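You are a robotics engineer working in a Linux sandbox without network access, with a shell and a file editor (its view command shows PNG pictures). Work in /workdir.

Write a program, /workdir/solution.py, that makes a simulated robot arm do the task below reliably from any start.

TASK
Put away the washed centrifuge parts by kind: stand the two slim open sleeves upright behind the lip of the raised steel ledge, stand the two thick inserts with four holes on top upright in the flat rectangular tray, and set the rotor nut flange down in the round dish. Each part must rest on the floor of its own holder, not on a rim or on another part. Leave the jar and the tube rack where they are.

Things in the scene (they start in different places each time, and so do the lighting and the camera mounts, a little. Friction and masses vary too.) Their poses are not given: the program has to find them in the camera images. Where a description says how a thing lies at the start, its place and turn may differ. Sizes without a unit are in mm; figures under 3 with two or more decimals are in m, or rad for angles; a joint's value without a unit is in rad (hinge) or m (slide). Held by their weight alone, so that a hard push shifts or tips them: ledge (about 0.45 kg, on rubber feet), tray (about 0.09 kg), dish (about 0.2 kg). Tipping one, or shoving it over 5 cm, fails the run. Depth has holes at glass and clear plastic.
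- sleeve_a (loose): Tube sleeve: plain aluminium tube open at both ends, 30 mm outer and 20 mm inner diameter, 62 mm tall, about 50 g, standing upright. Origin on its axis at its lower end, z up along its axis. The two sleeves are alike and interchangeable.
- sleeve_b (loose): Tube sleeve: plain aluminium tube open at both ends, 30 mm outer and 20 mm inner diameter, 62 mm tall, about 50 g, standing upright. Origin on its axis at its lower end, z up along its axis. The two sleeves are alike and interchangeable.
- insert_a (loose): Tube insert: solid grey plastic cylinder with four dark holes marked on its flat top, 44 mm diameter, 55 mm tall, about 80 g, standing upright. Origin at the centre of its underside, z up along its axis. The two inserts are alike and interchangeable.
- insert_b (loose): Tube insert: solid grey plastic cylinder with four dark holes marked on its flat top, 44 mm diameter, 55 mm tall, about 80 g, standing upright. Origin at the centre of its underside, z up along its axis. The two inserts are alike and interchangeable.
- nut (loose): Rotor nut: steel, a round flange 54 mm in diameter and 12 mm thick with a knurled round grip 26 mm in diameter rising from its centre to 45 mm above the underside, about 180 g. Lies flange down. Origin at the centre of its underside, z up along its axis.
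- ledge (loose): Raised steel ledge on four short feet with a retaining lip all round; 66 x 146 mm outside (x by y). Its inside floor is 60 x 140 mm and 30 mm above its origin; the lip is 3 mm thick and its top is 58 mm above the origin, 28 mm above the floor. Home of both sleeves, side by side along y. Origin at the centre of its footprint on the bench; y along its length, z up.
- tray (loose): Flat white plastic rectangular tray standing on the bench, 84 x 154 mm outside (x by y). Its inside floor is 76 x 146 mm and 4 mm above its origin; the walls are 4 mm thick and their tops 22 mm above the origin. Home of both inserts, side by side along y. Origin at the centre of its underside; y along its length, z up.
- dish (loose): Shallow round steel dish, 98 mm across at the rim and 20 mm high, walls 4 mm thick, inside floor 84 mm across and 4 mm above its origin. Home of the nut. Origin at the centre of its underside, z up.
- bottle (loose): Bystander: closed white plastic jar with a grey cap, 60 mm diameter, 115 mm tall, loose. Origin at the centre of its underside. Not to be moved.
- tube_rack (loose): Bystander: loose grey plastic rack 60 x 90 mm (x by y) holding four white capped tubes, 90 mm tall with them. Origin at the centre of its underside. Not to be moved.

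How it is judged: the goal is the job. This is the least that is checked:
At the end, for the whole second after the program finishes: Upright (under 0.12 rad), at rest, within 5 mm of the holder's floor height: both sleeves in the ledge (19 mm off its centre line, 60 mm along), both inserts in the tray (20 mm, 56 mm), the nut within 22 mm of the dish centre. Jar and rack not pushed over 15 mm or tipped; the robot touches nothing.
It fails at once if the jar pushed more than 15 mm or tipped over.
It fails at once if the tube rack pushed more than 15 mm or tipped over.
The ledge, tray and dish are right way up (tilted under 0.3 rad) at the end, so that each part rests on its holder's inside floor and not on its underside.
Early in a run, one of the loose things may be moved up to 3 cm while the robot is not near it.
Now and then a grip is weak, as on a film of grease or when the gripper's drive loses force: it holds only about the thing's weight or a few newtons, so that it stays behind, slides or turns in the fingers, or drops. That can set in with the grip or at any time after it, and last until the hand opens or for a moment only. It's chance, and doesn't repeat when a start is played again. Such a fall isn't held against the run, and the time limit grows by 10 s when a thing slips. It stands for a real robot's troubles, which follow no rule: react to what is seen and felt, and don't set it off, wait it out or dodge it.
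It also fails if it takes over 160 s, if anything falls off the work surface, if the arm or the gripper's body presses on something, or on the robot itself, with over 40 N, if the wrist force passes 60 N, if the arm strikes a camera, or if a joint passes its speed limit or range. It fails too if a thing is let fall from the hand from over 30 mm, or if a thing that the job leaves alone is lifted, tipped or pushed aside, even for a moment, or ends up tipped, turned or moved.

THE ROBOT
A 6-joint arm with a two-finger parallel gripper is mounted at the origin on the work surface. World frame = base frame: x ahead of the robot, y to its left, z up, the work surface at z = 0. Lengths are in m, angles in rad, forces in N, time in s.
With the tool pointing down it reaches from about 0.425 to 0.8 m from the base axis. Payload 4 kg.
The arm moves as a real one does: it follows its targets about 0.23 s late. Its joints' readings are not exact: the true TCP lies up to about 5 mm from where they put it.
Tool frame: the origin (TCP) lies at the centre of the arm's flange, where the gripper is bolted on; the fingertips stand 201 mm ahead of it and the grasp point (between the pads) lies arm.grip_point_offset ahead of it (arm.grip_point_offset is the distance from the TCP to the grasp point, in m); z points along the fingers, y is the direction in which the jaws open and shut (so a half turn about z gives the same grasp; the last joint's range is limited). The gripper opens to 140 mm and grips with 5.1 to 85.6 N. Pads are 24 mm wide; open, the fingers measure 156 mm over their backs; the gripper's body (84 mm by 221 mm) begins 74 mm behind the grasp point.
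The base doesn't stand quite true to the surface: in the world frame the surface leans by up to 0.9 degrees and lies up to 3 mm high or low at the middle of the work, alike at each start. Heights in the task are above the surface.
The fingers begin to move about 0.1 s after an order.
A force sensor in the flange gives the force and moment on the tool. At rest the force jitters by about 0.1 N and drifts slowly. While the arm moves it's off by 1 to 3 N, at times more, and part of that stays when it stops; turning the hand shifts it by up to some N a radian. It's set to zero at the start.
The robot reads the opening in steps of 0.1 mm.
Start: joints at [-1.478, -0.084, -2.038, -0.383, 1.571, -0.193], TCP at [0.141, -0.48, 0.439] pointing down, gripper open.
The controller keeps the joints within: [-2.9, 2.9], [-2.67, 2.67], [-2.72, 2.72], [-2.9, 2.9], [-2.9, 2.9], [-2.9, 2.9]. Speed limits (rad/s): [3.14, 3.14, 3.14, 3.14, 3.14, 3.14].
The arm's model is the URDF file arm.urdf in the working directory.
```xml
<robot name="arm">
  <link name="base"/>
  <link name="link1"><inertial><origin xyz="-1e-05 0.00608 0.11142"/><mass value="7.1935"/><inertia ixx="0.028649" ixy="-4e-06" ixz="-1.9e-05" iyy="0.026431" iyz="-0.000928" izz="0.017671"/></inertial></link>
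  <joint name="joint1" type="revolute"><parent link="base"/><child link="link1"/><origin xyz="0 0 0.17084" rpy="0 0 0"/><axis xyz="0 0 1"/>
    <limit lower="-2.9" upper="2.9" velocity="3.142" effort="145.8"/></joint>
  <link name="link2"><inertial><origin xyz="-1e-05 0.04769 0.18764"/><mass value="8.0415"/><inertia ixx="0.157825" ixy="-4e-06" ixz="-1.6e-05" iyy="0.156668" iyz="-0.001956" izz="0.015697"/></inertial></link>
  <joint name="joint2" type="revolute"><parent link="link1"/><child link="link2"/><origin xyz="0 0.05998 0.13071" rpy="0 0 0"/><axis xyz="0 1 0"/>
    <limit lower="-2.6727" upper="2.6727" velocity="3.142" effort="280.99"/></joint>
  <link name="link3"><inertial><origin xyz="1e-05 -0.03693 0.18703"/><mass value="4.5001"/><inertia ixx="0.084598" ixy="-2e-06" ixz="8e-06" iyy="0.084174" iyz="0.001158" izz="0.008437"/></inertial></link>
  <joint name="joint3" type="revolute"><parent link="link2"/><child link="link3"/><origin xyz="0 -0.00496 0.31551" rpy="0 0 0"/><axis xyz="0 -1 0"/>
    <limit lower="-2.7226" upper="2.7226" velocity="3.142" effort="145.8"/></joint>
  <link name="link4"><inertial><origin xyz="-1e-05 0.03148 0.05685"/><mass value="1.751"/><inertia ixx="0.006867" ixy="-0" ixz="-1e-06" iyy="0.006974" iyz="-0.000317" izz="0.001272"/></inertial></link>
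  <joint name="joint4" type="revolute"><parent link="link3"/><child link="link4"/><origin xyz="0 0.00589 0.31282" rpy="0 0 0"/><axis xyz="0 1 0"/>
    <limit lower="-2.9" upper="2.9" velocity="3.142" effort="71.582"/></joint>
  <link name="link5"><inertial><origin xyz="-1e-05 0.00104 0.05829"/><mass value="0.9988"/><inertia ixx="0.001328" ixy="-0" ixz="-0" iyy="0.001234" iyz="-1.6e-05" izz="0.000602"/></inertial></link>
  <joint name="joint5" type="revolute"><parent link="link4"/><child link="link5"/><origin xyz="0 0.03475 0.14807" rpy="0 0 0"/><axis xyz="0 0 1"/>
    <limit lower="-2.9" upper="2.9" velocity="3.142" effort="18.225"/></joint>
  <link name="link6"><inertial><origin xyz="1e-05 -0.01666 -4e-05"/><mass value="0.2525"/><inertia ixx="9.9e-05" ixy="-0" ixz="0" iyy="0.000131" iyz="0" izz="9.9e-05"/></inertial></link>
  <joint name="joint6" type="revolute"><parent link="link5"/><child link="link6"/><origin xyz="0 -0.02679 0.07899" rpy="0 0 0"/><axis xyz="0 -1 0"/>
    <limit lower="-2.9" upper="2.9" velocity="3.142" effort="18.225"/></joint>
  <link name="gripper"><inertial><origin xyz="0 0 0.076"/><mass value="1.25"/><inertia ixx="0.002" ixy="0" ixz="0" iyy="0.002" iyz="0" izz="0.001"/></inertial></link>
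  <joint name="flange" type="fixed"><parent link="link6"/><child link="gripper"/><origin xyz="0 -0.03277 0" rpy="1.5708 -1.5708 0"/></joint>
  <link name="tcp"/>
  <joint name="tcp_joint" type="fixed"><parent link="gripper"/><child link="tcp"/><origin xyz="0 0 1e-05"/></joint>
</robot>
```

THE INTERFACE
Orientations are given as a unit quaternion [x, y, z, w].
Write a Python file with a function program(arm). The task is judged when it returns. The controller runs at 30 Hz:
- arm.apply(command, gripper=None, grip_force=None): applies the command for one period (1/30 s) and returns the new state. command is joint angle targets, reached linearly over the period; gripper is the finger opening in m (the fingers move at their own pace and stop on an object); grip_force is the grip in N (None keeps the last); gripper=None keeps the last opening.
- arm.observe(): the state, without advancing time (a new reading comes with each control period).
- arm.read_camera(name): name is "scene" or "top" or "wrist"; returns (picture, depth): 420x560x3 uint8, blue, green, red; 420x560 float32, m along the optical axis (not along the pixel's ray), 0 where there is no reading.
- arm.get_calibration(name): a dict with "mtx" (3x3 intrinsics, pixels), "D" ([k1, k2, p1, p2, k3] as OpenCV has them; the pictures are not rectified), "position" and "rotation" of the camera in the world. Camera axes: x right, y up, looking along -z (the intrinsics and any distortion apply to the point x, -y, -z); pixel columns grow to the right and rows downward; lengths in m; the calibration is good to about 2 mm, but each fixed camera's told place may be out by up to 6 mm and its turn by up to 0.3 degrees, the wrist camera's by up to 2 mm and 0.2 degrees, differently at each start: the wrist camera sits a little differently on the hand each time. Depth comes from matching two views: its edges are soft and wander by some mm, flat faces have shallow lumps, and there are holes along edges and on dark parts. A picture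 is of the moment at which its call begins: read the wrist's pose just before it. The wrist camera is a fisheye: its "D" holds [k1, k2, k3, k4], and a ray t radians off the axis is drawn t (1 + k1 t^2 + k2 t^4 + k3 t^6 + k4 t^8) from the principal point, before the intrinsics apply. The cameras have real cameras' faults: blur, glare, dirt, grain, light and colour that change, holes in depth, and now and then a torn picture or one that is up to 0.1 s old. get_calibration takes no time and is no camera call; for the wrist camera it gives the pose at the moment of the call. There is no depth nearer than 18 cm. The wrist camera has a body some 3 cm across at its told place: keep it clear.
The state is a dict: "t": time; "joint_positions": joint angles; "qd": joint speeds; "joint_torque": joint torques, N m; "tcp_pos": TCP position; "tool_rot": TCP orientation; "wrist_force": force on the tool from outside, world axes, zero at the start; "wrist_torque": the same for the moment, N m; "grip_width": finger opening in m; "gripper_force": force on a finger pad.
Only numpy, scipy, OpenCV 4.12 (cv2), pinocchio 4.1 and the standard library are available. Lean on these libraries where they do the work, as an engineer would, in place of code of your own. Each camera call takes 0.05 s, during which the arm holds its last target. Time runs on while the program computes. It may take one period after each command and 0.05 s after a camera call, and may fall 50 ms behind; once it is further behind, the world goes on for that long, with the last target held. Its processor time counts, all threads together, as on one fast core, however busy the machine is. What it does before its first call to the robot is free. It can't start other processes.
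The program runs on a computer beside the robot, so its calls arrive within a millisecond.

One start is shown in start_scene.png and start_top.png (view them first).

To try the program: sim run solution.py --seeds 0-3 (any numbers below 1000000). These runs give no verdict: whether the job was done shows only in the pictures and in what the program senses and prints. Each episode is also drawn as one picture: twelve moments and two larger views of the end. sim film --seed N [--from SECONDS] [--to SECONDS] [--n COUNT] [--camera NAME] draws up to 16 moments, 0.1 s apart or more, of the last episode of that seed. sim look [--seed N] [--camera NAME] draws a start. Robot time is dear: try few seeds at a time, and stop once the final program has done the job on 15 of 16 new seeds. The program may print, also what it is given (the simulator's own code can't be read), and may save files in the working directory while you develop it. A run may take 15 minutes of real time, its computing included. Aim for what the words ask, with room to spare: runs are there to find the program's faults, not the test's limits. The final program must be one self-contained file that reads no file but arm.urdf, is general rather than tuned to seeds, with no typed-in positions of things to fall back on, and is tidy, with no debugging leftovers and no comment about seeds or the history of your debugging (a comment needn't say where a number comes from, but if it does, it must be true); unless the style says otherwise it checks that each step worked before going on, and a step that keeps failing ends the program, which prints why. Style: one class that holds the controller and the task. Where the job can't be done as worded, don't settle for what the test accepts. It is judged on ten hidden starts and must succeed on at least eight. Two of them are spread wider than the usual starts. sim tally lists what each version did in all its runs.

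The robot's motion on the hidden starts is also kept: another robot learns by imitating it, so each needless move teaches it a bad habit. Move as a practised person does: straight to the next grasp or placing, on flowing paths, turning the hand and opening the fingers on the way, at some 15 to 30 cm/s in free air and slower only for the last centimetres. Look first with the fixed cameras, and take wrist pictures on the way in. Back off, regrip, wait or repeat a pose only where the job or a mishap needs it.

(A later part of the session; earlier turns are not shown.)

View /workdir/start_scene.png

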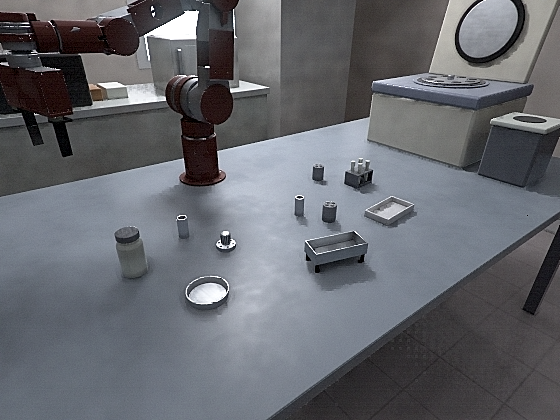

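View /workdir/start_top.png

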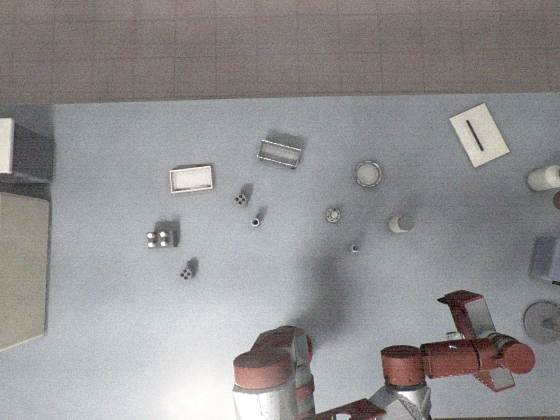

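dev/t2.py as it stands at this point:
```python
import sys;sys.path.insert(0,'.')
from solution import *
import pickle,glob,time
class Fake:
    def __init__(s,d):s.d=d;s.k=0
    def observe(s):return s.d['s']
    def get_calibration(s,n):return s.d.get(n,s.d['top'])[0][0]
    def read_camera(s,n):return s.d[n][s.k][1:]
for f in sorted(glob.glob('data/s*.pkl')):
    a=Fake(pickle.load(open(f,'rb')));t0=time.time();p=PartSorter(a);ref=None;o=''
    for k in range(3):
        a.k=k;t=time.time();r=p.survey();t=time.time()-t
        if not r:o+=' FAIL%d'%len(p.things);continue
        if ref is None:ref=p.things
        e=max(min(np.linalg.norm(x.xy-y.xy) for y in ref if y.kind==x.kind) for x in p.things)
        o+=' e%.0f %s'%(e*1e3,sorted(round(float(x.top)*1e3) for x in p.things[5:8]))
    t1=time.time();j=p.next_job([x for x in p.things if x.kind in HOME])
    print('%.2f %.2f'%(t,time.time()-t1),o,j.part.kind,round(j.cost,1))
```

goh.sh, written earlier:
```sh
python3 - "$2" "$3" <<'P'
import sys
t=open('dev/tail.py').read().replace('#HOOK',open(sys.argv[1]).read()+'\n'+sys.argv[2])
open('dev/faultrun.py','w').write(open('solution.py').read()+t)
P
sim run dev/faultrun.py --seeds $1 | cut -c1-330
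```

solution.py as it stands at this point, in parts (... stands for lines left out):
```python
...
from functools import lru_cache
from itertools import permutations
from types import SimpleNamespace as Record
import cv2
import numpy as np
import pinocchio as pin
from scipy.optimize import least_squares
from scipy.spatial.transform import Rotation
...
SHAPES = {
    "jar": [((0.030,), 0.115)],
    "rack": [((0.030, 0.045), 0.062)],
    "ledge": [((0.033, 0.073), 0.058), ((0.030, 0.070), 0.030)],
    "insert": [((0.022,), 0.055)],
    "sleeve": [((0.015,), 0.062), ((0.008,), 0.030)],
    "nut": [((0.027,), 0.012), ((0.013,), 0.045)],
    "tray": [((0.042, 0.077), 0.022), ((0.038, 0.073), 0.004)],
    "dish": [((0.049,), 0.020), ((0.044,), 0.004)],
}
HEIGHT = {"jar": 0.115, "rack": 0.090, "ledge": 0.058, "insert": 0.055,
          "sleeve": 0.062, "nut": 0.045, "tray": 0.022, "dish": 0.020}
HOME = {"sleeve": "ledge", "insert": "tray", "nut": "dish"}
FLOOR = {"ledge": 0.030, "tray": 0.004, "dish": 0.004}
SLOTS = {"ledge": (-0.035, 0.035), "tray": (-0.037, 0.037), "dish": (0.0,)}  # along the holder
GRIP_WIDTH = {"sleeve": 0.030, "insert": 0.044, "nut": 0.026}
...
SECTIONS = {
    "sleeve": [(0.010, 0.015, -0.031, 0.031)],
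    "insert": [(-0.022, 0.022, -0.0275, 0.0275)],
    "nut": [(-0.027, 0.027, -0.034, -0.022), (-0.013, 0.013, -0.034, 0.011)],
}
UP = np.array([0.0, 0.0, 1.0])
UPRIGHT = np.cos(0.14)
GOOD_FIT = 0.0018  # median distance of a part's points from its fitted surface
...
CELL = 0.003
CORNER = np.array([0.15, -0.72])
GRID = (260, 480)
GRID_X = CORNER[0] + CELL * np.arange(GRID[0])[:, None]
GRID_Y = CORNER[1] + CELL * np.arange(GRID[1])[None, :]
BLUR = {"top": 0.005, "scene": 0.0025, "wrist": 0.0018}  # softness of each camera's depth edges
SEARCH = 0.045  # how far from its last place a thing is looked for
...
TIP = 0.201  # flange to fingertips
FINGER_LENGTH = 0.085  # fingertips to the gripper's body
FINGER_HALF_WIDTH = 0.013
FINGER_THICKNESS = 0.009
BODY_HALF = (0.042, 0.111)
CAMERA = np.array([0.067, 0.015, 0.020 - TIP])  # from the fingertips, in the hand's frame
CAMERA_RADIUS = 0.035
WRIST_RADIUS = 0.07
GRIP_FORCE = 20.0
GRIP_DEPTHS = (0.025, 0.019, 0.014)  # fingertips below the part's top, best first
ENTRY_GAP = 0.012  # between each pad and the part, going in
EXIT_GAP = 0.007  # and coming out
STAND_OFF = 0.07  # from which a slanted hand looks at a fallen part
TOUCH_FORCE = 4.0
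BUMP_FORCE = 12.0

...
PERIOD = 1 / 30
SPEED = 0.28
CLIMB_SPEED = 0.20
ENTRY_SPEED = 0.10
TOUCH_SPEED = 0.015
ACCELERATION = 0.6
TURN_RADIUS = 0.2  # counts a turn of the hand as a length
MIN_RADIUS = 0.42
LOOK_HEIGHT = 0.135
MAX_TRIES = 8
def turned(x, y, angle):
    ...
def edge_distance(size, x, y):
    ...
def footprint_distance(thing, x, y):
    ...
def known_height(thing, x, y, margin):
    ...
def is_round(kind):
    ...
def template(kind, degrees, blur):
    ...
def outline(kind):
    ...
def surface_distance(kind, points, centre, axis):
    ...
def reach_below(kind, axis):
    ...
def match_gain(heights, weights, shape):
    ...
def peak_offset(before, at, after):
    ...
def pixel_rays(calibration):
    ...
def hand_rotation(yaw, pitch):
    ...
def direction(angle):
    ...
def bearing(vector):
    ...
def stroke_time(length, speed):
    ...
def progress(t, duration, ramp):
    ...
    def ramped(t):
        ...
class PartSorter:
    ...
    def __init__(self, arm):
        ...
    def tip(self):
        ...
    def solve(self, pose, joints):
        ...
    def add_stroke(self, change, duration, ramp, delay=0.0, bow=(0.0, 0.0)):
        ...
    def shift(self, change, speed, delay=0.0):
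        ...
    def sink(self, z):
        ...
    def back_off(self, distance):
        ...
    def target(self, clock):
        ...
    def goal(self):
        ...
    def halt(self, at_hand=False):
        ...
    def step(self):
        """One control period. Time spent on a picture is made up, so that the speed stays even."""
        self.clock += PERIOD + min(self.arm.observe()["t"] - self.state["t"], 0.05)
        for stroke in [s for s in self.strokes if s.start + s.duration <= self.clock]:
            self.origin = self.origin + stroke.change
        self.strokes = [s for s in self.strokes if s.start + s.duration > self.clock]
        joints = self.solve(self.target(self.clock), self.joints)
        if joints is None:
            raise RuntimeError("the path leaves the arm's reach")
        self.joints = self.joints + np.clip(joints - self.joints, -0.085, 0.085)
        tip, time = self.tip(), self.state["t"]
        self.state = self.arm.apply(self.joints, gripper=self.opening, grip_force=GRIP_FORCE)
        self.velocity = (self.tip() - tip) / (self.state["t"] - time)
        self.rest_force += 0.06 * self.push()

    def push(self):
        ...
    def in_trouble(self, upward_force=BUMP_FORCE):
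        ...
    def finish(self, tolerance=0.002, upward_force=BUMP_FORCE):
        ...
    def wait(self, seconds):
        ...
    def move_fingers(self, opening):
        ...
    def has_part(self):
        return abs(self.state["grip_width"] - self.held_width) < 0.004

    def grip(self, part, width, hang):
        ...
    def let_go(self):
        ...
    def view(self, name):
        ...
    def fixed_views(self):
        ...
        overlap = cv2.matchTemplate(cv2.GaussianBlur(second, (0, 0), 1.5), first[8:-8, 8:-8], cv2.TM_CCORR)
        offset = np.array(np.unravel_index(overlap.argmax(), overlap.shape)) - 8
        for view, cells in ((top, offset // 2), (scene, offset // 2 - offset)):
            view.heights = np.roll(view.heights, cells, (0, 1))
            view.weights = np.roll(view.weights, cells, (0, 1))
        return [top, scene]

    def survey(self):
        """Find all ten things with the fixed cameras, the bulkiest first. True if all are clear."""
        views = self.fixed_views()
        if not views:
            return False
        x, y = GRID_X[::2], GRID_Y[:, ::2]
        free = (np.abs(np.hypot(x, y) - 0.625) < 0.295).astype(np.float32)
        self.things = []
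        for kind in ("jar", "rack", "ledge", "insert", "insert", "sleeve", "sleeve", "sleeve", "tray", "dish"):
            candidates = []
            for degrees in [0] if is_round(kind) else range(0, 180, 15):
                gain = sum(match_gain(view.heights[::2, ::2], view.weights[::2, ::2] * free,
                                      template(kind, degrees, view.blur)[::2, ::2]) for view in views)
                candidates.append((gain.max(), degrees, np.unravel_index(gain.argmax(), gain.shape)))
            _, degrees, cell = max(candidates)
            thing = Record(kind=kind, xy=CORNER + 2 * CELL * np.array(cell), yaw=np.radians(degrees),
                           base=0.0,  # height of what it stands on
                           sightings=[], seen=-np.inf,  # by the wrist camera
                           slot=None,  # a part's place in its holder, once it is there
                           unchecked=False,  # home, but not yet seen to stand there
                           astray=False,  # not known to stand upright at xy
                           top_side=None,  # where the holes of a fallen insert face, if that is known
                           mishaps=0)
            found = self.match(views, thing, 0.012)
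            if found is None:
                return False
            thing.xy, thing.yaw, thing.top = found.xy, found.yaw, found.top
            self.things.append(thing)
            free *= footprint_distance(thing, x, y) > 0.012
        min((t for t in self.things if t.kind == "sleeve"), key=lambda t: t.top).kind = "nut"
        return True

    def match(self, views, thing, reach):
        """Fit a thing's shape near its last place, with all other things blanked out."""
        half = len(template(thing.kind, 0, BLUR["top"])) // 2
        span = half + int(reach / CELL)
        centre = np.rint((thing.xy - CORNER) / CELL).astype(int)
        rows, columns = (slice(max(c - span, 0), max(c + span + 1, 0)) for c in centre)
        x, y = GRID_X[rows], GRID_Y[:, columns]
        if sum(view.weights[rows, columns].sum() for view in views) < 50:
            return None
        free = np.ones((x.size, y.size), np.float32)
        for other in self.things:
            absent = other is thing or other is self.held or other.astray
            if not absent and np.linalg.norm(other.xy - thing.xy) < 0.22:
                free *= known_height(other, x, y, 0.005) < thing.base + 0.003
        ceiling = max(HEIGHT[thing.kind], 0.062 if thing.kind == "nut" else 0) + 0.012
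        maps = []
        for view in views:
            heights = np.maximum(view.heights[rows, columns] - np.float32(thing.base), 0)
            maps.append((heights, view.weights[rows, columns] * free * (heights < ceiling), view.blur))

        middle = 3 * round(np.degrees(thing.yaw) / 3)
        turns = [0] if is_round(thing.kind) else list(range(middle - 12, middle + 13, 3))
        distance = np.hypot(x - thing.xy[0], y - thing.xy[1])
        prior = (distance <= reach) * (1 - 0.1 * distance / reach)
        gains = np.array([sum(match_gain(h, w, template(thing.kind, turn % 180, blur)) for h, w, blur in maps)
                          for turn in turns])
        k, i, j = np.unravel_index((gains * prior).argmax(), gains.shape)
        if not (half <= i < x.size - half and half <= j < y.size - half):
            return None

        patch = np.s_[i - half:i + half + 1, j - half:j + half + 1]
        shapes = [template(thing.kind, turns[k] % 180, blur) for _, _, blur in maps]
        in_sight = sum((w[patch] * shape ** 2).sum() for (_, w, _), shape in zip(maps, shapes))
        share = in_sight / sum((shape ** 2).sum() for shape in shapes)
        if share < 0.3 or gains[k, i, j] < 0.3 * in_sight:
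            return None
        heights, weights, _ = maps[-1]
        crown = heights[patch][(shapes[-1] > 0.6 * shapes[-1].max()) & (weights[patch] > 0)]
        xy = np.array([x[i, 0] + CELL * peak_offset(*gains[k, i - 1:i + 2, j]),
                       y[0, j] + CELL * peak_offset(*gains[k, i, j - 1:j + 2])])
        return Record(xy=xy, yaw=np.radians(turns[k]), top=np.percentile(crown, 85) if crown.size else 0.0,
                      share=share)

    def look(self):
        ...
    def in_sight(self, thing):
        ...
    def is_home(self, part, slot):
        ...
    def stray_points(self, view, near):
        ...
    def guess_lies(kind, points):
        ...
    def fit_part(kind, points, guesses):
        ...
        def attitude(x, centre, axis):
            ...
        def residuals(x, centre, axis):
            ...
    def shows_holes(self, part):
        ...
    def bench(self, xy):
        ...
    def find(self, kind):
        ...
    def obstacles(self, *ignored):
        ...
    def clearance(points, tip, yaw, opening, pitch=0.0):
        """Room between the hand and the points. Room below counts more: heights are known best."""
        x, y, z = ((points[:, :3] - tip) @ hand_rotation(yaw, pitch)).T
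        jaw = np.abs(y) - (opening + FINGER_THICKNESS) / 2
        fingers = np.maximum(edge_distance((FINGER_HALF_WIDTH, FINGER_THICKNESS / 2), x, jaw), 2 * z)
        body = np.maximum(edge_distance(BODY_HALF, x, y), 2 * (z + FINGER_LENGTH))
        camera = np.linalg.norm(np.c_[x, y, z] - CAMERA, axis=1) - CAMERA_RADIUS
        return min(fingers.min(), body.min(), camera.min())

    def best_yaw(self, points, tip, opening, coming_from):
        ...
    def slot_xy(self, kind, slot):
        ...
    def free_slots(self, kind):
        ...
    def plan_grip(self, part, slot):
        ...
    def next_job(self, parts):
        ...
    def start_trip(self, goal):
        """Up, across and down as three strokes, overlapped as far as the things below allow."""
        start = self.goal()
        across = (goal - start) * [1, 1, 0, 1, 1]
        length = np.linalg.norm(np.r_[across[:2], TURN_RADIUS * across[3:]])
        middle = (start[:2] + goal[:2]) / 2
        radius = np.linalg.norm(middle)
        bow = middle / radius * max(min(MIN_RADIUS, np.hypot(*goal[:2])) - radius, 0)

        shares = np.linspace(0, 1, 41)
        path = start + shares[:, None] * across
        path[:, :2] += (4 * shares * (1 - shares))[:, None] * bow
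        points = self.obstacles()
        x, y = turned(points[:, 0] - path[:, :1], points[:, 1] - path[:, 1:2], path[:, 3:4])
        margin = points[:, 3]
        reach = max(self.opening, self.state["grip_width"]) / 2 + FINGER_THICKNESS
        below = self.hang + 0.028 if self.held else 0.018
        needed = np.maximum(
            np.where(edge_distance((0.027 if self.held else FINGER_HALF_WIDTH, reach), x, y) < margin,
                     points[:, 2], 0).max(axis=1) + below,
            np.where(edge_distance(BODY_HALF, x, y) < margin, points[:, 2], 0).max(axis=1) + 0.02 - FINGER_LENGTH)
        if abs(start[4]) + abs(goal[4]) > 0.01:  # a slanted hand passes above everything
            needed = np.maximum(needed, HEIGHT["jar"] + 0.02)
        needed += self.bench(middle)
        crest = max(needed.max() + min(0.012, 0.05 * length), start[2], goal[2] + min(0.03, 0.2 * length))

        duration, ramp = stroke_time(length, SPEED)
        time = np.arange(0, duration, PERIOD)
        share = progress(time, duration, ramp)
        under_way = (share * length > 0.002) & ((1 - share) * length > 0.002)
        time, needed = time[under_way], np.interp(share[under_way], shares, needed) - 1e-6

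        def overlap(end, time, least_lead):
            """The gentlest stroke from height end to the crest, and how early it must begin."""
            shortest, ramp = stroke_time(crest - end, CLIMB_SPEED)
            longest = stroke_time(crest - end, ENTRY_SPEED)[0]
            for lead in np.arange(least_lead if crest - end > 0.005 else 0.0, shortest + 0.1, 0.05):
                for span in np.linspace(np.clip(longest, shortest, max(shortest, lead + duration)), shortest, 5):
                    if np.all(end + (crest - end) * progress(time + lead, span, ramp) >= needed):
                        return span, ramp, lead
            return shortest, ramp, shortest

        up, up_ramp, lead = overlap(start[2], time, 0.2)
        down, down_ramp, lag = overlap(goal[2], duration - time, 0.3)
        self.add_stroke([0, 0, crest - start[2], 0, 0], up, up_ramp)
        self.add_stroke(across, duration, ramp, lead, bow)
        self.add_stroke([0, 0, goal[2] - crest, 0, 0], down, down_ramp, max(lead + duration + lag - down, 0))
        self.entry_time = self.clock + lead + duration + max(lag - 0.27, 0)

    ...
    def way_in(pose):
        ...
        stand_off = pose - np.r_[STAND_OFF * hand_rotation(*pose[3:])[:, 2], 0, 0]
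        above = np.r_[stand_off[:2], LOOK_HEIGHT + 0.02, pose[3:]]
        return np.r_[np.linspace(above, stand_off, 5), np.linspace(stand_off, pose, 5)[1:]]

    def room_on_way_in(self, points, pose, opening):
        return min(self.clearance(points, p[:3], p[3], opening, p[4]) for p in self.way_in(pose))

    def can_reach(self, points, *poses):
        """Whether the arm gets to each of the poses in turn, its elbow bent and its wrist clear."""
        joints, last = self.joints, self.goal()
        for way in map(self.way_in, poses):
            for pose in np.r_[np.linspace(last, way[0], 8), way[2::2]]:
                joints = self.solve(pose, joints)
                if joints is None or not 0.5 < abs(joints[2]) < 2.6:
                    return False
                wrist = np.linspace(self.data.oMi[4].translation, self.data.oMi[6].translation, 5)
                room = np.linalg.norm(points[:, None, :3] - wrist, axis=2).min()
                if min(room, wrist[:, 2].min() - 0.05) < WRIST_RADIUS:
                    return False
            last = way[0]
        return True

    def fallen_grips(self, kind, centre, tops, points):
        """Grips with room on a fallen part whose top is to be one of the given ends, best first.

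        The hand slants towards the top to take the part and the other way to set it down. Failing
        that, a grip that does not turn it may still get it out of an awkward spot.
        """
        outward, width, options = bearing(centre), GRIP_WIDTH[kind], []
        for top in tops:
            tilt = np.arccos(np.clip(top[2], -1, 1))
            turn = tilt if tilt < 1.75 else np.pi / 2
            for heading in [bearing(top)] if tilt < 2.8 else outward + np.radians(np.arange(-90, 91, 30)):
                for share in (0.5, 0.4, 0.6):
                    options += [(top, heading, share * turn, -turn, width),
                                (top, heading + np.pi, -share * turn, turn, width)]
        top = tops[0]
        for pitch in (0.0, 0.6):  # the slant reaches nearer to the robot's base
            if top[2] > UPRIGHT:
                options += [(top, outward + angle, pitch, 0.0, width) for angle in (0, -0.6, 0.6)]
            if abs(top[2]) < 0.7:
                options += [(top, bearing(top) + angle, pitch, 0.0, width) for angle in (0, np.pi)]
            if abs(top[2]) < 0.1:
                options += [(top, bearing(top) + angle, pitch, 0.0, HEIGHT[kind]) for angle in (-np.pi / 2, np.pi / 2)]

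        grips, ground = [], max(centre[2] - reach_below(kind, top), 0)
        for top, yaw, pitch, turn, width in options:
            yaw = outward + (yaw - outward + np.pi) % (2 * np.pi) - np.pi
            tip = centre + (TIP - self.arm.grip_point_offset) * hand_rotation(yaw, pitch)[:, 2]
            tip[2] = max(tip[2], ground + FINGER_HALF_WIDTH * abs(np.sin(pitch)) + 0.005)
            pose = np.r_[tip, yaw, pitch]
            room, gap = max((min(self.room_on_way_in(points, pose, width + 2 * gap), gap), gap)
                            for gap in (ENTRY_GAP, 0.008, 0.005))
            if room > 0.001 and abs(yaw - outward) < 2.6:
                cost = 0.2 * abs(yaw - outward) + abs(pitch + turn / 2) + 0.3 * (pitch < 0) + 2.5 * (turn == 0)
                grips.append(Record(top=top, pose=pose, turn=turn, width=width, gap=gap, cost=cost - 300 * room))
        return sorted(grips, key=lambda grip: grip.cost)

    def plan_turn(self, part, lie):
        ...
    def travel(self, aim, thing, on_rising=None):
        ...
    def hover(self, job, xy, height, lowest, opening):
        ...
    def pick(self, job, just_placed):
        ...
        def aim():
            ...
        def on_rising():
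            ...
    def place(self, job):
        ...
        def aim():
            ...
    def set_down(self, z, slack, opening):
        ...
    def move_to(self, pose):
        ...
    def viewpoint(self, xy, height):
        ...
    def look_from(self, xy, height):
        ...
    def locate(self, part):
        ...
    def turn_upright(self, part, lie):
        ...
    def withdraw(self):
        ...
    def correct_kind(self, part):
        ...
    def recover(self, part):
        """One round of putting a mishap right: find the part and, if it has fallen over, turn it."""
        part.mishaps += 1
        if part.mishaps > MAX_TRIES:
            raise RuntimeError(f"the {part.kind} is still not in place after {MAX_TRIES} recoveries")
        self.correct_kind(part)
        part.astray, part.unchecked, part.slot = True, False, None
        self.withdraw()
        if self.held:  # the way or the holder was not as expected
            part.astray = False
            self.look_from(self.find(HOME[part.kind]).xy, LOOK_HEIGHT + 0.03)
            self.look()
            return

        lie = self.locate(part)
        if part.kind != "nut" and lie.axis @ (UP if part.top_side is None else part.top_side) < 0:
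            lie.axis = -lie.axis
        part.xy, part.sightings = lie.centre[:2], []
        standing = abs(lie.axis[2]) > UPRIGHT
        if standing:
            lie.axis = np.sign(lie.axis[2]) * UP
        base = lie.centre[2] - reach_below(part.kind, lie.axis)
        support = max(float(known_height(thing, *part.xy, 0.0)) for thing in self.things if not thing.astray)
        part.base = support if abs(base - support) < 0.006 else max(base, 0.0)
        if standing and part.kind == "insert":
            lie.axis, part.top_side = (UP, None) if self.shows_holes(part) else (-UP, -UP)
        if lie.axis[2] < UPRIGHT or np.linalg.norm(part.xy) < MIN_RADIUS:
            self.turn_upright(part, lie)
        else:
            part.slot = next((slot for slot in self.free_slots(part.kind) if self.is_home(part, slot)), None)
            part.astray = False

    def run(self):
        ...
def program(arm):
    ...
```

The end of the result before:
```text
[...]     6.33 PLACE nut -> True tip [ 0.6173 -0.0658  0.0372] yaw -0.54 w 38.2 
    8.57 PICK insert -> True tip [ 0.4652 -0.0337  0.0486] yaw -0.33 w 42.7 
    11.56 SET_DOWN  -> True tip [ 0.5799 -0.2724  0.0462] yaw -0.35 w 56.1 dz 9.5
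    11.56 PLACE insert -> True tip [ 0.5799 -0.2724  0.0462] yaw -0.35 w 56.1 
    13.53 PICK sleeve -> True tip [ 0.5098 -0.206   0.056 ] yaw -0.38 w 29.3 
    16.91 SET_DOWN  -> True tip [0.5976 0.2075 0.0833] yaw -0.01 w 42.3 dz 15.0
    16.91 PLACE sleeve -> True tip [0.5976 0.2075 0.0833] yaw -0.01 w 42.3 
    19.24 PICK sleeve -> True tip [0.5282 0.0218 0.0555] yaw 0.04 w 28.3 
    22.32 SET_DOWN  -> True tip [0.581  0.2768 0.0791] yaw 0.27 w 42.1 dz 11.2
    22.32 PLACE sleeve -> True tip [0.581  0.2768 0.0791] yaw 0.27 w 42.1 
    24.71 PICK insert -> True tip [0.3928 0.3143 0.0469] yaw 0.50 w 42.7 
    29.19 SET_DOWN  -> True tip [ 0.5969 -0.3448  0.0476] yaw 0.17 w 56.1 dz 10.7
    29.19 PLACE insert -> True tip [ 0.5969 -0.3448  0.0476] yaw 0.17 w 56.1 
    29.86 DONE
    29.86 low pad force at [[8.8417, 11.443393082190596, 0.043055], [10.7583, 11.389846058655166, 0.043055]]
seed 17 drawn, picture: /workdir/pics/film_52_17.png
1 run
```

```bash
cd /workdir; awk '$1>55' data/run_17066.txt | cut -c1-230; sim film --seed 15 --from 61.5 --to 76 --n 16 --camera wrist
```

View /workdir/pics/film_51_15.png

```text
55.18   look 56ms v=0.00 z=0.134 b=1.4 led 693,-19 h52 s0.8 | sle 701,-50 h62 s0.9 | tra 630,195 h21 s0.7
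55.18   look fit_part  -> centre=[0.641 0.219 0.025] axis=[-0.254  0.967  0.   ] error=0.0005 tip [0.639  0.159  0.1343] yaw -0.02 w 58.0 
55.18 LOCATE insert -> centre=[0.641 0.219 0.025] axis=[-0.254  0.967  0.   ] error=0.0005 tip [0.639  0.159  0.1343] yaw -0.02 w 58.0 
55.18 PLAN_TURN insert -> top=[ 0.254 -0.967 -0.   ] pose=[ 0.639  0.227  0.018 -1.314  0.786] turn=-1.571 width=0.044 gap=0.012 cost=-1.224 spot=[0.515 0.073] new_top=[ 0. -0.  1.] end=[ 0.516  0.065  0.019 -1.431 -0.786] tip [0.
57.83   look 51ms v=0.00 z=0.070 b=1.3 tra 631,196 h23 s0.6
57.83   look fit_part  -> centre=[0.642 0.218 0.025] axis=[-0.229  0.973  0.001] error=0.0004 tip [0.6518 0.1794 0.07  ] yaw -1.31 w 68.0 
63.17   look set_down  -> True tip [0.5194 0.066  0.0407] yaw -1.43 w 66.1 dz 19.3
63.17 TURN_UPRIGHT insert -> None tip [0.5194 0.066  0.0407] yaw -1.43 w 66.1 
66.71 LOOK_FROM  -> None tip [0.4801 0.0608 0.1391] yaw 0.13 w 70.1 
66.71   look 45ms v=0.01 z=0.139 b=0.8 led 694,-19 h55 s0.8 | ins 491,241 h56 s1.0 | sle 701,-51 h62 s1.0
66.71   look fit_part  -> centre=[0.513 0.088 0.028] axis=[-0.011  0.122  0.992] error=0.0007 tip [0.4801 0.0608 0.1391] yaw 0.13 w 70.1 
66.92   look 50ms v=0.00 z=0.138 b=0.8 led 694,-19 h55 s0.8 | ins 492,240 h56 s1.0 | sle 702,-51 h62 s0.9
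66.92   look fit_part  -> centre=[0.513 0.091 0.028] axis=[-0.021  0.147  0.989] error=0.0006 tip [0.4806 0.0608 0.1379] yaw 0.13 w 70.1 
67.13   look 46ms v=0.00 z=0.137 b=0.8 led 694,-19 h55 s0.8 | ins 491,240 h56 s1.0 | sle 701,-51 h62 s0.9
67.13   look fit_part  -> centre=[0.513 0.09  0.028] axis=[-0.041  0.139  0.989] error=0.0007 tip [0.4805 0.0608 0.1375] yaw 0.13 w 70.1 
67.13 LOCATE insert -> centre=[0.513 0.09  0.028] axis=[-0.041  0.139  0.989] error=0.0007 tip [0.4805 0.0608 0.1375] yaw 0.13 w 70.1 
67.13 PLAN_TURN insert -> top=[-0.041  0.139  0.989] pose=[0.513 0.089 0.016 1.854 0.073] turn=-0.145 width=0.044 gap=0.012 cost=-3.264 spot=[0.509 0.108] new_top=[ 0. -0.  1.] end=[ 0.508  0.109  0.016  1.781 -0.073] tip [0.4805 
69.74   look 48ms v=0.00 z=0.088 b=0.9 sle 375,188 h62 s0.9
69.74   look fit_part  -> centre=[0.504 0.068 0.04 ] axis=[0.349 0.491 0.798] error=0.0035 tip [0.5128 0.0939 0.0884] yaw 1.85 w 68.0 
71.29 TURN_UPRIGHT insert -> None tip [0.5136 0.0891 0.017 ] yaw 1.85 w 2.6 
75.26 LOOK_FROM  -> None tip [0.4743 0.0824 0.1375] yaw 0.17 w 58.0 
75.26   look 50ms v=0.00 z=0.138 b=0.7 led 693,-19 h55 s0.8 | ins 491,239 h56 s1.0 | sle 701,-52 h62 s1.0
76.89 LOOK_FROM  -> None tip [0.5651 0.0174 0.1371] yaw 0.03 w 58.0 
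76.89   look 50ms v=0.01 z=0.137 b=1.4 led 694,-19 h54 s0.9 | sle 702,-52 h62 s1.0
77.26 LOOK_FROM  -> None tip [0.5659 0.0171 0.1362] yaw 0.03 w 58.0 
77.26   look 49ms v=0.00 z=0.136 b=1.4 led 694,-18 h55 s0.9 | sle 702,-52 h62 s1.0
79.42 LOOK_FROM  -> None tip [0.359  0.1643 0.2737] yaw 0.43 w 58.0 
79.42   look 43ms v=0.00 z=0.274 b=-0.4 rac 471,443 h81 s0.7 | ins 490,240 h56 s1.0 | sle 374,190 h58 s0.9
81.89 LOOK_FROM  -> None tip [ 0.3683 -0.1424  0.2741] yaw -0.37 w 58.0 
81.89   look 21ms v=0.01 z=0.274 b=0.5 nut 573,-360 h45 s1.0 | dis 573,-360 h17 s0.9
83.71 LOOK_FROM  -> None tip [0.484  0.0607 0.1378] yaw 0.12 w 58.0 
83.71   look 52ms v=0.01 z=0.138 b=0.8 led 693,-19 h55 s0.8 | ins 491,240 h56 s1.0 | sle 700,-51 h62 s0.9
85.24 LOOK_FROM  -> None tip [0.5684 0.0156 0.1373] yaw 0.03 w 58.0 
85.24   look 49ms v=0.00 z=0.137 b=1.4 led 694,-18 h54 s0.9 | sle 703,-52 h62 s1.0
85.24 Stopped: the insert cannot be found again
85.24 low pad force at [[18.9333, 2.40589675733645, 0.028776000000000003], [71.4583, 0.03802298180289654, 0.007957]]
picture: /workdir/pics/part_1_15.png
```

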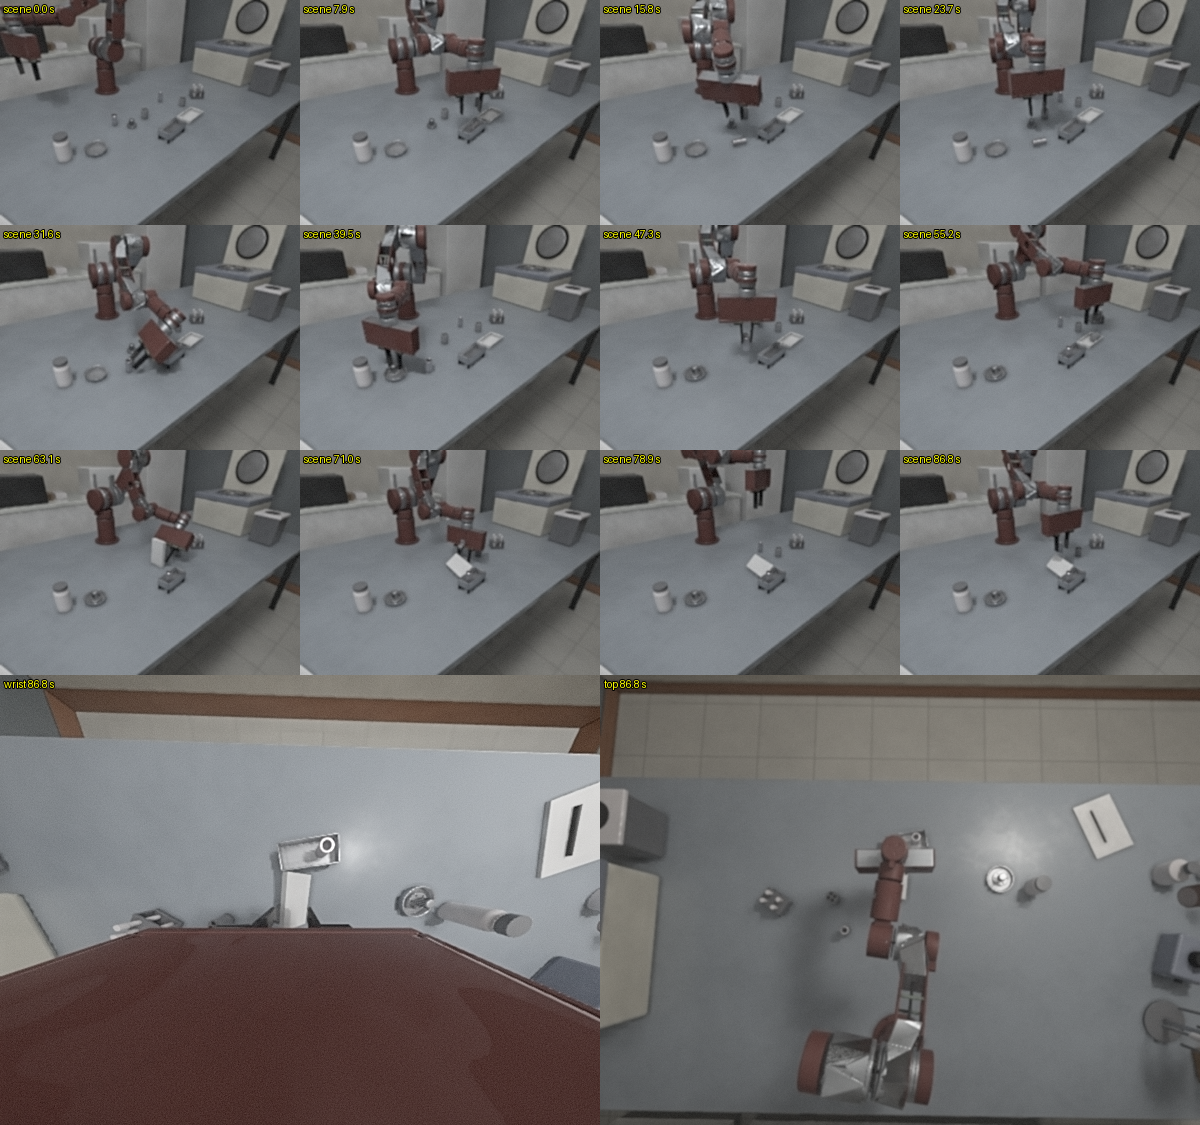

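```bash
cd /workdir; cat > dev/edit5.py <<'E'
s=open('solution.py').read()
def rep(a,b):
    global s
    assert s.count(a)==1,(s.count(a),a)
    s=s.replace(a,b)
def between(a,b,new):
    global s
    i=s.index(a);j=s.index(b,i);s=s[:i]+new+s[j:]
between("        jaw = np.abs(y)","        body = np.max","        fingers = np.maximum(edge_distance((FINGER_HALF_WIDTH, opening / 2 + FINGER_THICKNESS), x, y), 2 * z)\n")
rep('''"""Room between the hand and the points. Room below counts more: heights are known best."""''',
'''"""Room between the points and the hand, with all that its fingers sweep as they shut.

        Room beyond the fingertips or the body counts double, because heights are known best.
        """''')
rep('''return abs(self.state["grip_width"] - self.held_width) < 0.004''','''return -0.004 < self.state["grip_width"] - self.held_width < 0.002''')
rep("self.rest_force += 0.06 * self.push()","self.rest_force += 0.06 * np.clip(self.push(), -2, 2)")
rep("(0.025, 0.019, 0.014)","(0.025, 0.019, 0.014, 0.010)")
between("            pose = np.r_[tip, yaw, pitch]\n","        return sorted(grips",'''            for lift in (0.0, 0.010) if pitch == 0 else (0.0,):  # a shallow grip clears a low wall
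                pose = np.r_[tip + lift * UP, yaw, pitch]
                room, gap = max((min(self.room_on_way_in(points, pose, width + 2 * gap), gap), gap)
                                for gap in (ENTRY_GAP, 0.008, 0.005))
                if room > 0.002 and abs(yaw - outward) < 2.6:
                    cost = 0.2 * abs(yaw - outward) + abs(pitch + turn / 2) + 2.5 * (turn == 0) + 100 * lift - 400 * room
                    grips.append(Record(top=top, pose=pose, turn=turn, width=width, gap=gap, cost=cost))
''')
rep('''        radius = np.linalg.norm(middle)
        bow = middle / radius * max(min(MIN_RADIUS, np.hypot(*goal[:2])) - radius, 0)

        shares = np.linspace(0, 1, 41)
        path = start + shares[:, None] * across
        path[:, :2] += (4 * shares * (1 - shares))[:, None] * bow
''','''        slanted = abs(start[4]) + abs(goal[4]) > 0.01
        least_bow = max(min(MIN_RADIUS, np.hypot(*goal[:2])) - np.linalg.norm(middle), 0)
        shares = np.linspace(0, 1, 41)
        for extra in (0.0, 0.04, -0.04, 0.08, 0.12, 0.0):  # bow the path outward or inward to stay in reach
            bow = (least_bow + extra) * direction(bearing(middle))
            path = start + shares[:, None] * across
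            path[:, :2] += (4 * shares * (1 - shares))[:, None] * bow
            path[:, 2] = LOOK_HEIGHT
            if not slanted or all(self.follow(path[::4])):
                break

''')
rep("if abs(start[4]) + abs(goal[4]) > 0.01:  # a slanted hand passes above everything","if slanted:  # pass above everything")
between("    def can_reach(","    def fallen_grips(",'''    def follow(self, poses):
        """For each pose in turn, whether the arm gets there with its elbow neither straight nor folded."""
        joints = self.joints
        for pose in poses:
            joints = self.solve(pose, joints)
            yield joints is not None and 0.5 < abs(joints[2]) < 2.62

    def can_reach(self, points, *poses):
        """Whether the arm gets to each of the poses in turn, its wrist clear of the points and bench."""
        path = [self.goal()]
        for way in map(self.way_in, poses):
            path += [*np.linspace(path[-1], way[0], 8)[1:], *way[2::2], way[0]]
        for reached in self.follow(path):
            wrist = np.linspace(self.data.oMi[4].translation, self.data.oMi[6].translation, 5)
            room = np.linalg.norm(points[:, None, :3] - wrist, axis=2).min()
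            if not reached or min(room, wrist[:, 2].min() - 0.05) < WRIST_RADIUS:
                return False
        return True

''')
between("    def survey(","    def match(",'''    def search(self, views, thing):
        """Look for a thing all over the work area, away from the other things. True if it is there."""
        x, y = GRID_X[::2], GRID_Y[:, ::2]
        free = (np.abs(np.hypot(x, y) - 0.625) < 0.295).astype(np.float32)
        for other in self.things:
            if other is not thing and other is not self.held:
                free *= footprint_distance(other, x, y) > 0.012
        candidates = []
        for degrees in [0] if is_round(thing.kind) else range(0, 180, 15):
            gain = sum(match_gain(view.heights[::2, ::2], view.weights[::2, ::2] * free,
                                  template(thing.kind, degrees, view.blur)[::2, ::2]) for view in views)
            candidates.append((gain.max(), degrees, np.unravel_index(gain.argmax(), gain.shape)))
        _, degrees, cell = max(candidates)
        thing.xy, thing.yaw, thing.sightings = CORNER + 2 * CELL * np.array(cell), np.radians(degrees), []
        found = self.match(views, thing, 0.012)
        if found is not None:
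            thing.xy, thing.yaw, thing.top = found.xy, found.yaw, found.top
        return found is not None

    def survey(self):
        """Find all ten things with the fixed cameras, the bulkiest first. True if all are found.

        From this far the nut passes for a sleeve, so it is told from them by its height.
        """
        views, self.things = self.fixed_views(), []
        for kind in ("jar", "rack", "ledge", "insert", "insert", "sleeve", "sleeve", "sleeve", "tray", "dish"):
            thing = Record(kind=kind, xy=None, yaw=0.0,
                           base=0.0,  # height of what it stands on
                           top=0.0,  # its measured height above that
                           sightings=[], seen=-np.inf,  # by the wrist camera
                           slot=None,  # a part's place in its holder, once it is there
                           unchecked=False,  # home, but not yet seen to stand there
                           astray=False,  # not known to stand upright at xy
                           top_side=None,  # where the holes of a fallen insert face, if that is known
                           mishaps=0)
            if not (views and self.search(views, thing)):
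                return False
            self.things.append(thing)
        min((t for t in self.things if t.kind == "sleeve"), key=lambda t: t.top).kind = "nut"
        return True

''')
rep('''            self.look_from(self.find(HOME[part.kind]).xy, LOOK_HEIGHT + 0.03)
            self.look()
''','''            holder = self.find(HOME[part.kind])
            self.look_from(holder.xy, LOOK_HEIGHT + 0.03)
            view = self.look()
            if view is not None and not self.in_sight(holder):
                self.search(self.fixed_views() + [view], holder)
''')
open('solution.py','w').write(s)
E
python3 dev/edit5.py; python3 dev/t2.py | awk '{print $1,$3,$7,$11,$NF}' | tr '\n' ';'
sh dev/goh.sh 15-16 dev/hook_drop.py "KINDS=('sleeve','insert');WHEN=lambda s:np.linalg.norm(s.goal()[:2]-s.tip()[:2])<.03 and s.tip()[2]>.07 and len(s.strokes)>0" | grep -v "survey\|LOOK_FROM"
```

```text
0.43 e0 e4 e3 0.4;0.44 e0 e5 e3 0.3;0.44 e0 e4 e2 0.8;0.43 e0 e4 e4 0.6;0.43 e0 e5 e3 0.5;0.42 e0 e4 e4 0.2;0.43 e0 e3 e4 0.3;0.43 e0 e5 e5 0.8;0.43 e0 e3 e4 0.7;0.45 e0 e3 e4 0.2;0.45 e0 e3 e4 0.2;0.44 e0 e3 e4 0.2;0.44 e0 e4 e4 0.4;0.45 e0 e5 e3 0.3;0.43 e0 e2 e3 0.3;0.43 e0 e4 e3 0.7;0.43 e0 e3 e2 0.3;0.43 e0 e3 e5 0.4;0.44 e0 e4 e4 0.6;0.44 e0 e5 e4 0.7;0.44 e0 e3 e3 0.5;0.43 e0 e5 e4 0.8;0.43 e0 e2 e2 0.8;0.43 e0 e2 e2 0.2;0.42 e0 e2 e4 0.5;0.42 e0 e3 e3 0.8;0.42 e0 e3 e2 0.2;0.42 e0 e4 e3 0.3;0.42 e0 e3 e6 0.8;0.44 e0 e3 e3 0.4;0.44 e0 e2 e4 0.3;seed 15: ran (54.27 s, 1.27 s of it while the program computed)
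  peaks (forces smoothed over 0.04 s; joint_speed as a share of its limit): {'wrist_N': 7.68, 'joint_speed': 0.59}
  printed:
    data/run_17066
    5.28 INJECT drop sleeve [ 0.675  -0.0656  0.1454]
    5.46 SET_DOWN  -> False tip [ 0.6923 -0.0555  0.1431] yaw -0.43 w 32.4 dz 74.3
    5.46 PLACE sleeve -> False tip [ 0.6923 -0.0555  0.1431] yaw -0.43 w 32.4 
    6.35 LOCATE sleeve -> centre=[ 0.693 -0.013  0.044] axis=[-0.248  0.968 -0.032] error=0.0006 tip [ 0.6998 -0.0524  0.1345] yaw -0.43 w 44.0 
    6.35 PLAN_TURN sleeve -> top=[ 0.248 -0.968  0.032] pose=[ 0.693 -0.013  0.033  0.251  0.   ] turn=0.0 width=0.062 gap=0.012 cost=-2.246 spot=[ 0.626 -0.133] new_top=[-0.208 -0.978  0.032] end=[ 0.626 -0.133  0.005 -0.21   0.   ] tip [ 0.6998 -0.0524  0.1345] yaw -0.43 w 44.0 
    12.51 TURN_UPRIGHT sleeve -> None tip [ 0.6259 -0.1334  0.0015] yaw -0.21 w 83.5 
    14.08 LOCATE sleeve -> centre=[ 0.625 -0.133  0.014] axis=[ 0.249  0.969 -0.002] error=0.0006 tip [ 0.6257 -0.1333  0.1343] yaw -0.21 w 87.5 
    14.08 PLAN_TURN sleeve -> top=[-0.249 -0.969  0.002] pose=[ 0.627 -0.125  0.014  1.32  -0.784] turn=1.568 width=0.03 gap=0.012 cost=-4.494 spot=[ 0.564 -0.206] new_top=[ 0. -0.  1.] end=[ 0.564 -0.206  0.023  1.221  0.784] tip [ 0.6257 -0.1333  0.1343] yaw -0.21 w 87.5 
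    21.96 TURN_UPRIGHT sleeve -> None tip [ 0.5643 -0.2054  0.0225] yaw 1.22 w 51.1 
    25.87 LOCATE sleeve -> centre=[ 0.565 -0.205  0.03 ] axis=[-0.    -0.014  1.   ] error=0.0005 tip [ 0.5274 -0.1925  0.1381] yaw -0.35 w 55.2 
    30.48 PLACE nut -> True tip [ 0.5788 -0.3607  0.0263] yaw -1.08 w 38.3 
    35.50 PLACE sleeve -> True tip [ 0.7001 -0.052   0.0683] yaw -0.42 w 42.4 
    39.73 INJECT drop insert [0.621  0.1408 0.1027]
    39.95 SET_DOWN  -> False tip [0.634  0.1555 0.0983] yaw -0.02 w 46.1 dz 63.3
    39.95 PLACE insert -> False tip [0.634  0.1555 0.0983] yaw -0.02 w 46.1 
    41.30 LOCATE insert -> centre=[0.638 0.15  0.032] axis=[-0.006 -0.001  1.   ] error=0.0006 tip [0.637  0.1588 0.1343] yaw -0.02 w 58.0 
    41.30 SHOWS_HOLES insert -> True tip [0.637  0.1588 0.1343] yaw -0.02 w 58.0 
    46.15 PLACE insert -> True tip [0.6264 0.2302 0.0345] yaw 0.26 w 56.4 
    52.17 PLACE sleeve -> True tip [0.6879 0.0151 0.0691] yaw 0.20 w 42.3 
    52.83 DONE
    52.83 low pad force at [[9.575, 10.848034266382456, 0.061912], [12.3417, 10.713988104835153, 0.061912]]
seed 16: ran (63.27 s, 1.4 s of it while the program computed)
  peaks (forces smoothed over 0.04 s; joint_speed as a share of its limit): {'wrist_N': 9.76, 'joint_speed': 0.58}
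  printed:
    data/run_283586
    5.21 INJECT drop sleeve [ 0.6188 -0.2454  0.1641]
    5.39 PLACE sleeve -> False tip [ 0.6364 -0.2417  0.1481] yaw -0.62 w 32.5 
    7.73 LOCATE sleeve -> centre=[ 0.641 -0.193  0.044] axis=[ 0.115  0.993 -0.002] error=0.0005 tip [ 0.6018 -0.1956  0.1386] yaw -0.31 w 44.0 
    7.73 PLAN_TURN sleeve -> top=[-0.115 -0.993  0.002] pose=[ 0.641 -0.193  0.034 -0.115  0.   ] turn=0.0 width=0.062 gap=0.008 cost=-0.665 spot=[ 0.548 -0.245] new_top=[ 0.103 -0.995  0.002] end=[ 0.548 -0.245  0.005  0.104  0.   ] tip [ 0.6018 -0.1956  0.1386] yaw -0.31 w 44.0 
    13.03 TURN_UPRIGHT sleeve -> None tip [ 0.5481 -0.2452  0.0054] yaw 0.10 w 83.5 
    14.57 LOCATE sleeve -> centre=[ 0.549 -0.247  0.014] axis=[-0.127  0.992  0.009] error=0.0006 tip [ 0.5479 -0.2451  0.1343] yaw 0.10 w 87.5 
    14.57 PLAN_TURN sleeve -> top=[ 0.127 -0.992 -0.009] pose=[ 0.548 -0.239  0.014 -1.444  0.79 ] turn=-1.58 width=0.03 gap=0.012 cost=-4.596 spot=[ 0.475 -0.212] new_top=[-0.  0.  1.] end=[ 0.475 -0.212  0.023 -1.467 -0.79 ] tip [ 0.5479 -0.2451  0.1343] yaw 0.10 w 87.5 
    22.49 TURN_UPRIGHT sleeve -> None tip [ 0.4759 -0.2118  0.0229] yaw -1.47 w 51.1 
    25.94 LOCATE sleeve -> centre=[ 0.473 -0.21   0.029] axis=[ 0.057 -0.13   0.99 ] error=0.001 tip [ 0.4392 -0.1958  0.1381] yaw -0.42 w 55.2 
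    25.94 PLAN_TURN sleeve -> top=[ 0.057 -0.13   0.99 ] pose=[ 0.473 -0.209  0.018 -1.157  0.071] turn=-0.142 width=0.03 gap=0.012 cost=-4.652 spot=[ 0.475 -0.212] new_top=[-0.  0.  1.] end=[ 0.475 -0.213  0.019 -0.944 -0.071] tip [ 0.4392 -0.1958  0.1381] yaw -0.42 w 55.2 
    31.90 TURN_UPRIGHT sleeve -> None tip [ 0.476  -0.2132  0.0206] yaw -0.94 w 51.6 
    34.67 LOCATE sleeve -> centre=[ 0.476 -0.215  0.029] axis=[ 0.042 -0.045  0.998] error=0.0009 tip [ 0.4396 -0.1968  0.1375] yaw -0.42 w 55.6 
    38.83 PLACE sleeve -> True tip [ 0.6438 -0.212   0.0675] yaw -0.41 w 42.2 
    44.55 PLACE nut -> True tip [0.6362 0.3045 0.026 ] yaw 0.01 w 38.3 
    48.77 INJECT drop insert [0.6516 0.139  0.1267]
    48.95 SET_DOWN  -> False tip [0.6649 0.1246 0.1068] yaw 0.27 w 46.3 dz 70.7
    48.95 PLACE insert -> False tip [0.6649 0.1246 0.1068] yaw 0.27 w 46.3 
    50.31 LOCATE insert -> centre=[0.671 0.123 0.031] axis=[-0.002  0.002  1.   ] error=0.0005 tip [0.6706 0.1213 0.1344] yaw 0.27 w 58.0 
    50.31 SHOWS_HOLES insert -> True tip [0.6706 0.1213 0.1344] yaw 0.27 w 58.0 
    55.05 PLACE insert -> True tip [0.6812 0.049  0.0367] yaw 0.16 w 56.2 
    61.13 PLACE sleeve -> True tip [ 0.6474 -0.1449  0.0682] yaw 0.04 w 42.4 
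    61.80 DONE
seed 15 drawn, picture: /workdir/pics/film_54_15.png
seed 16 drawn, picture: /workdir/pics/film_54_16.png
2 run
```

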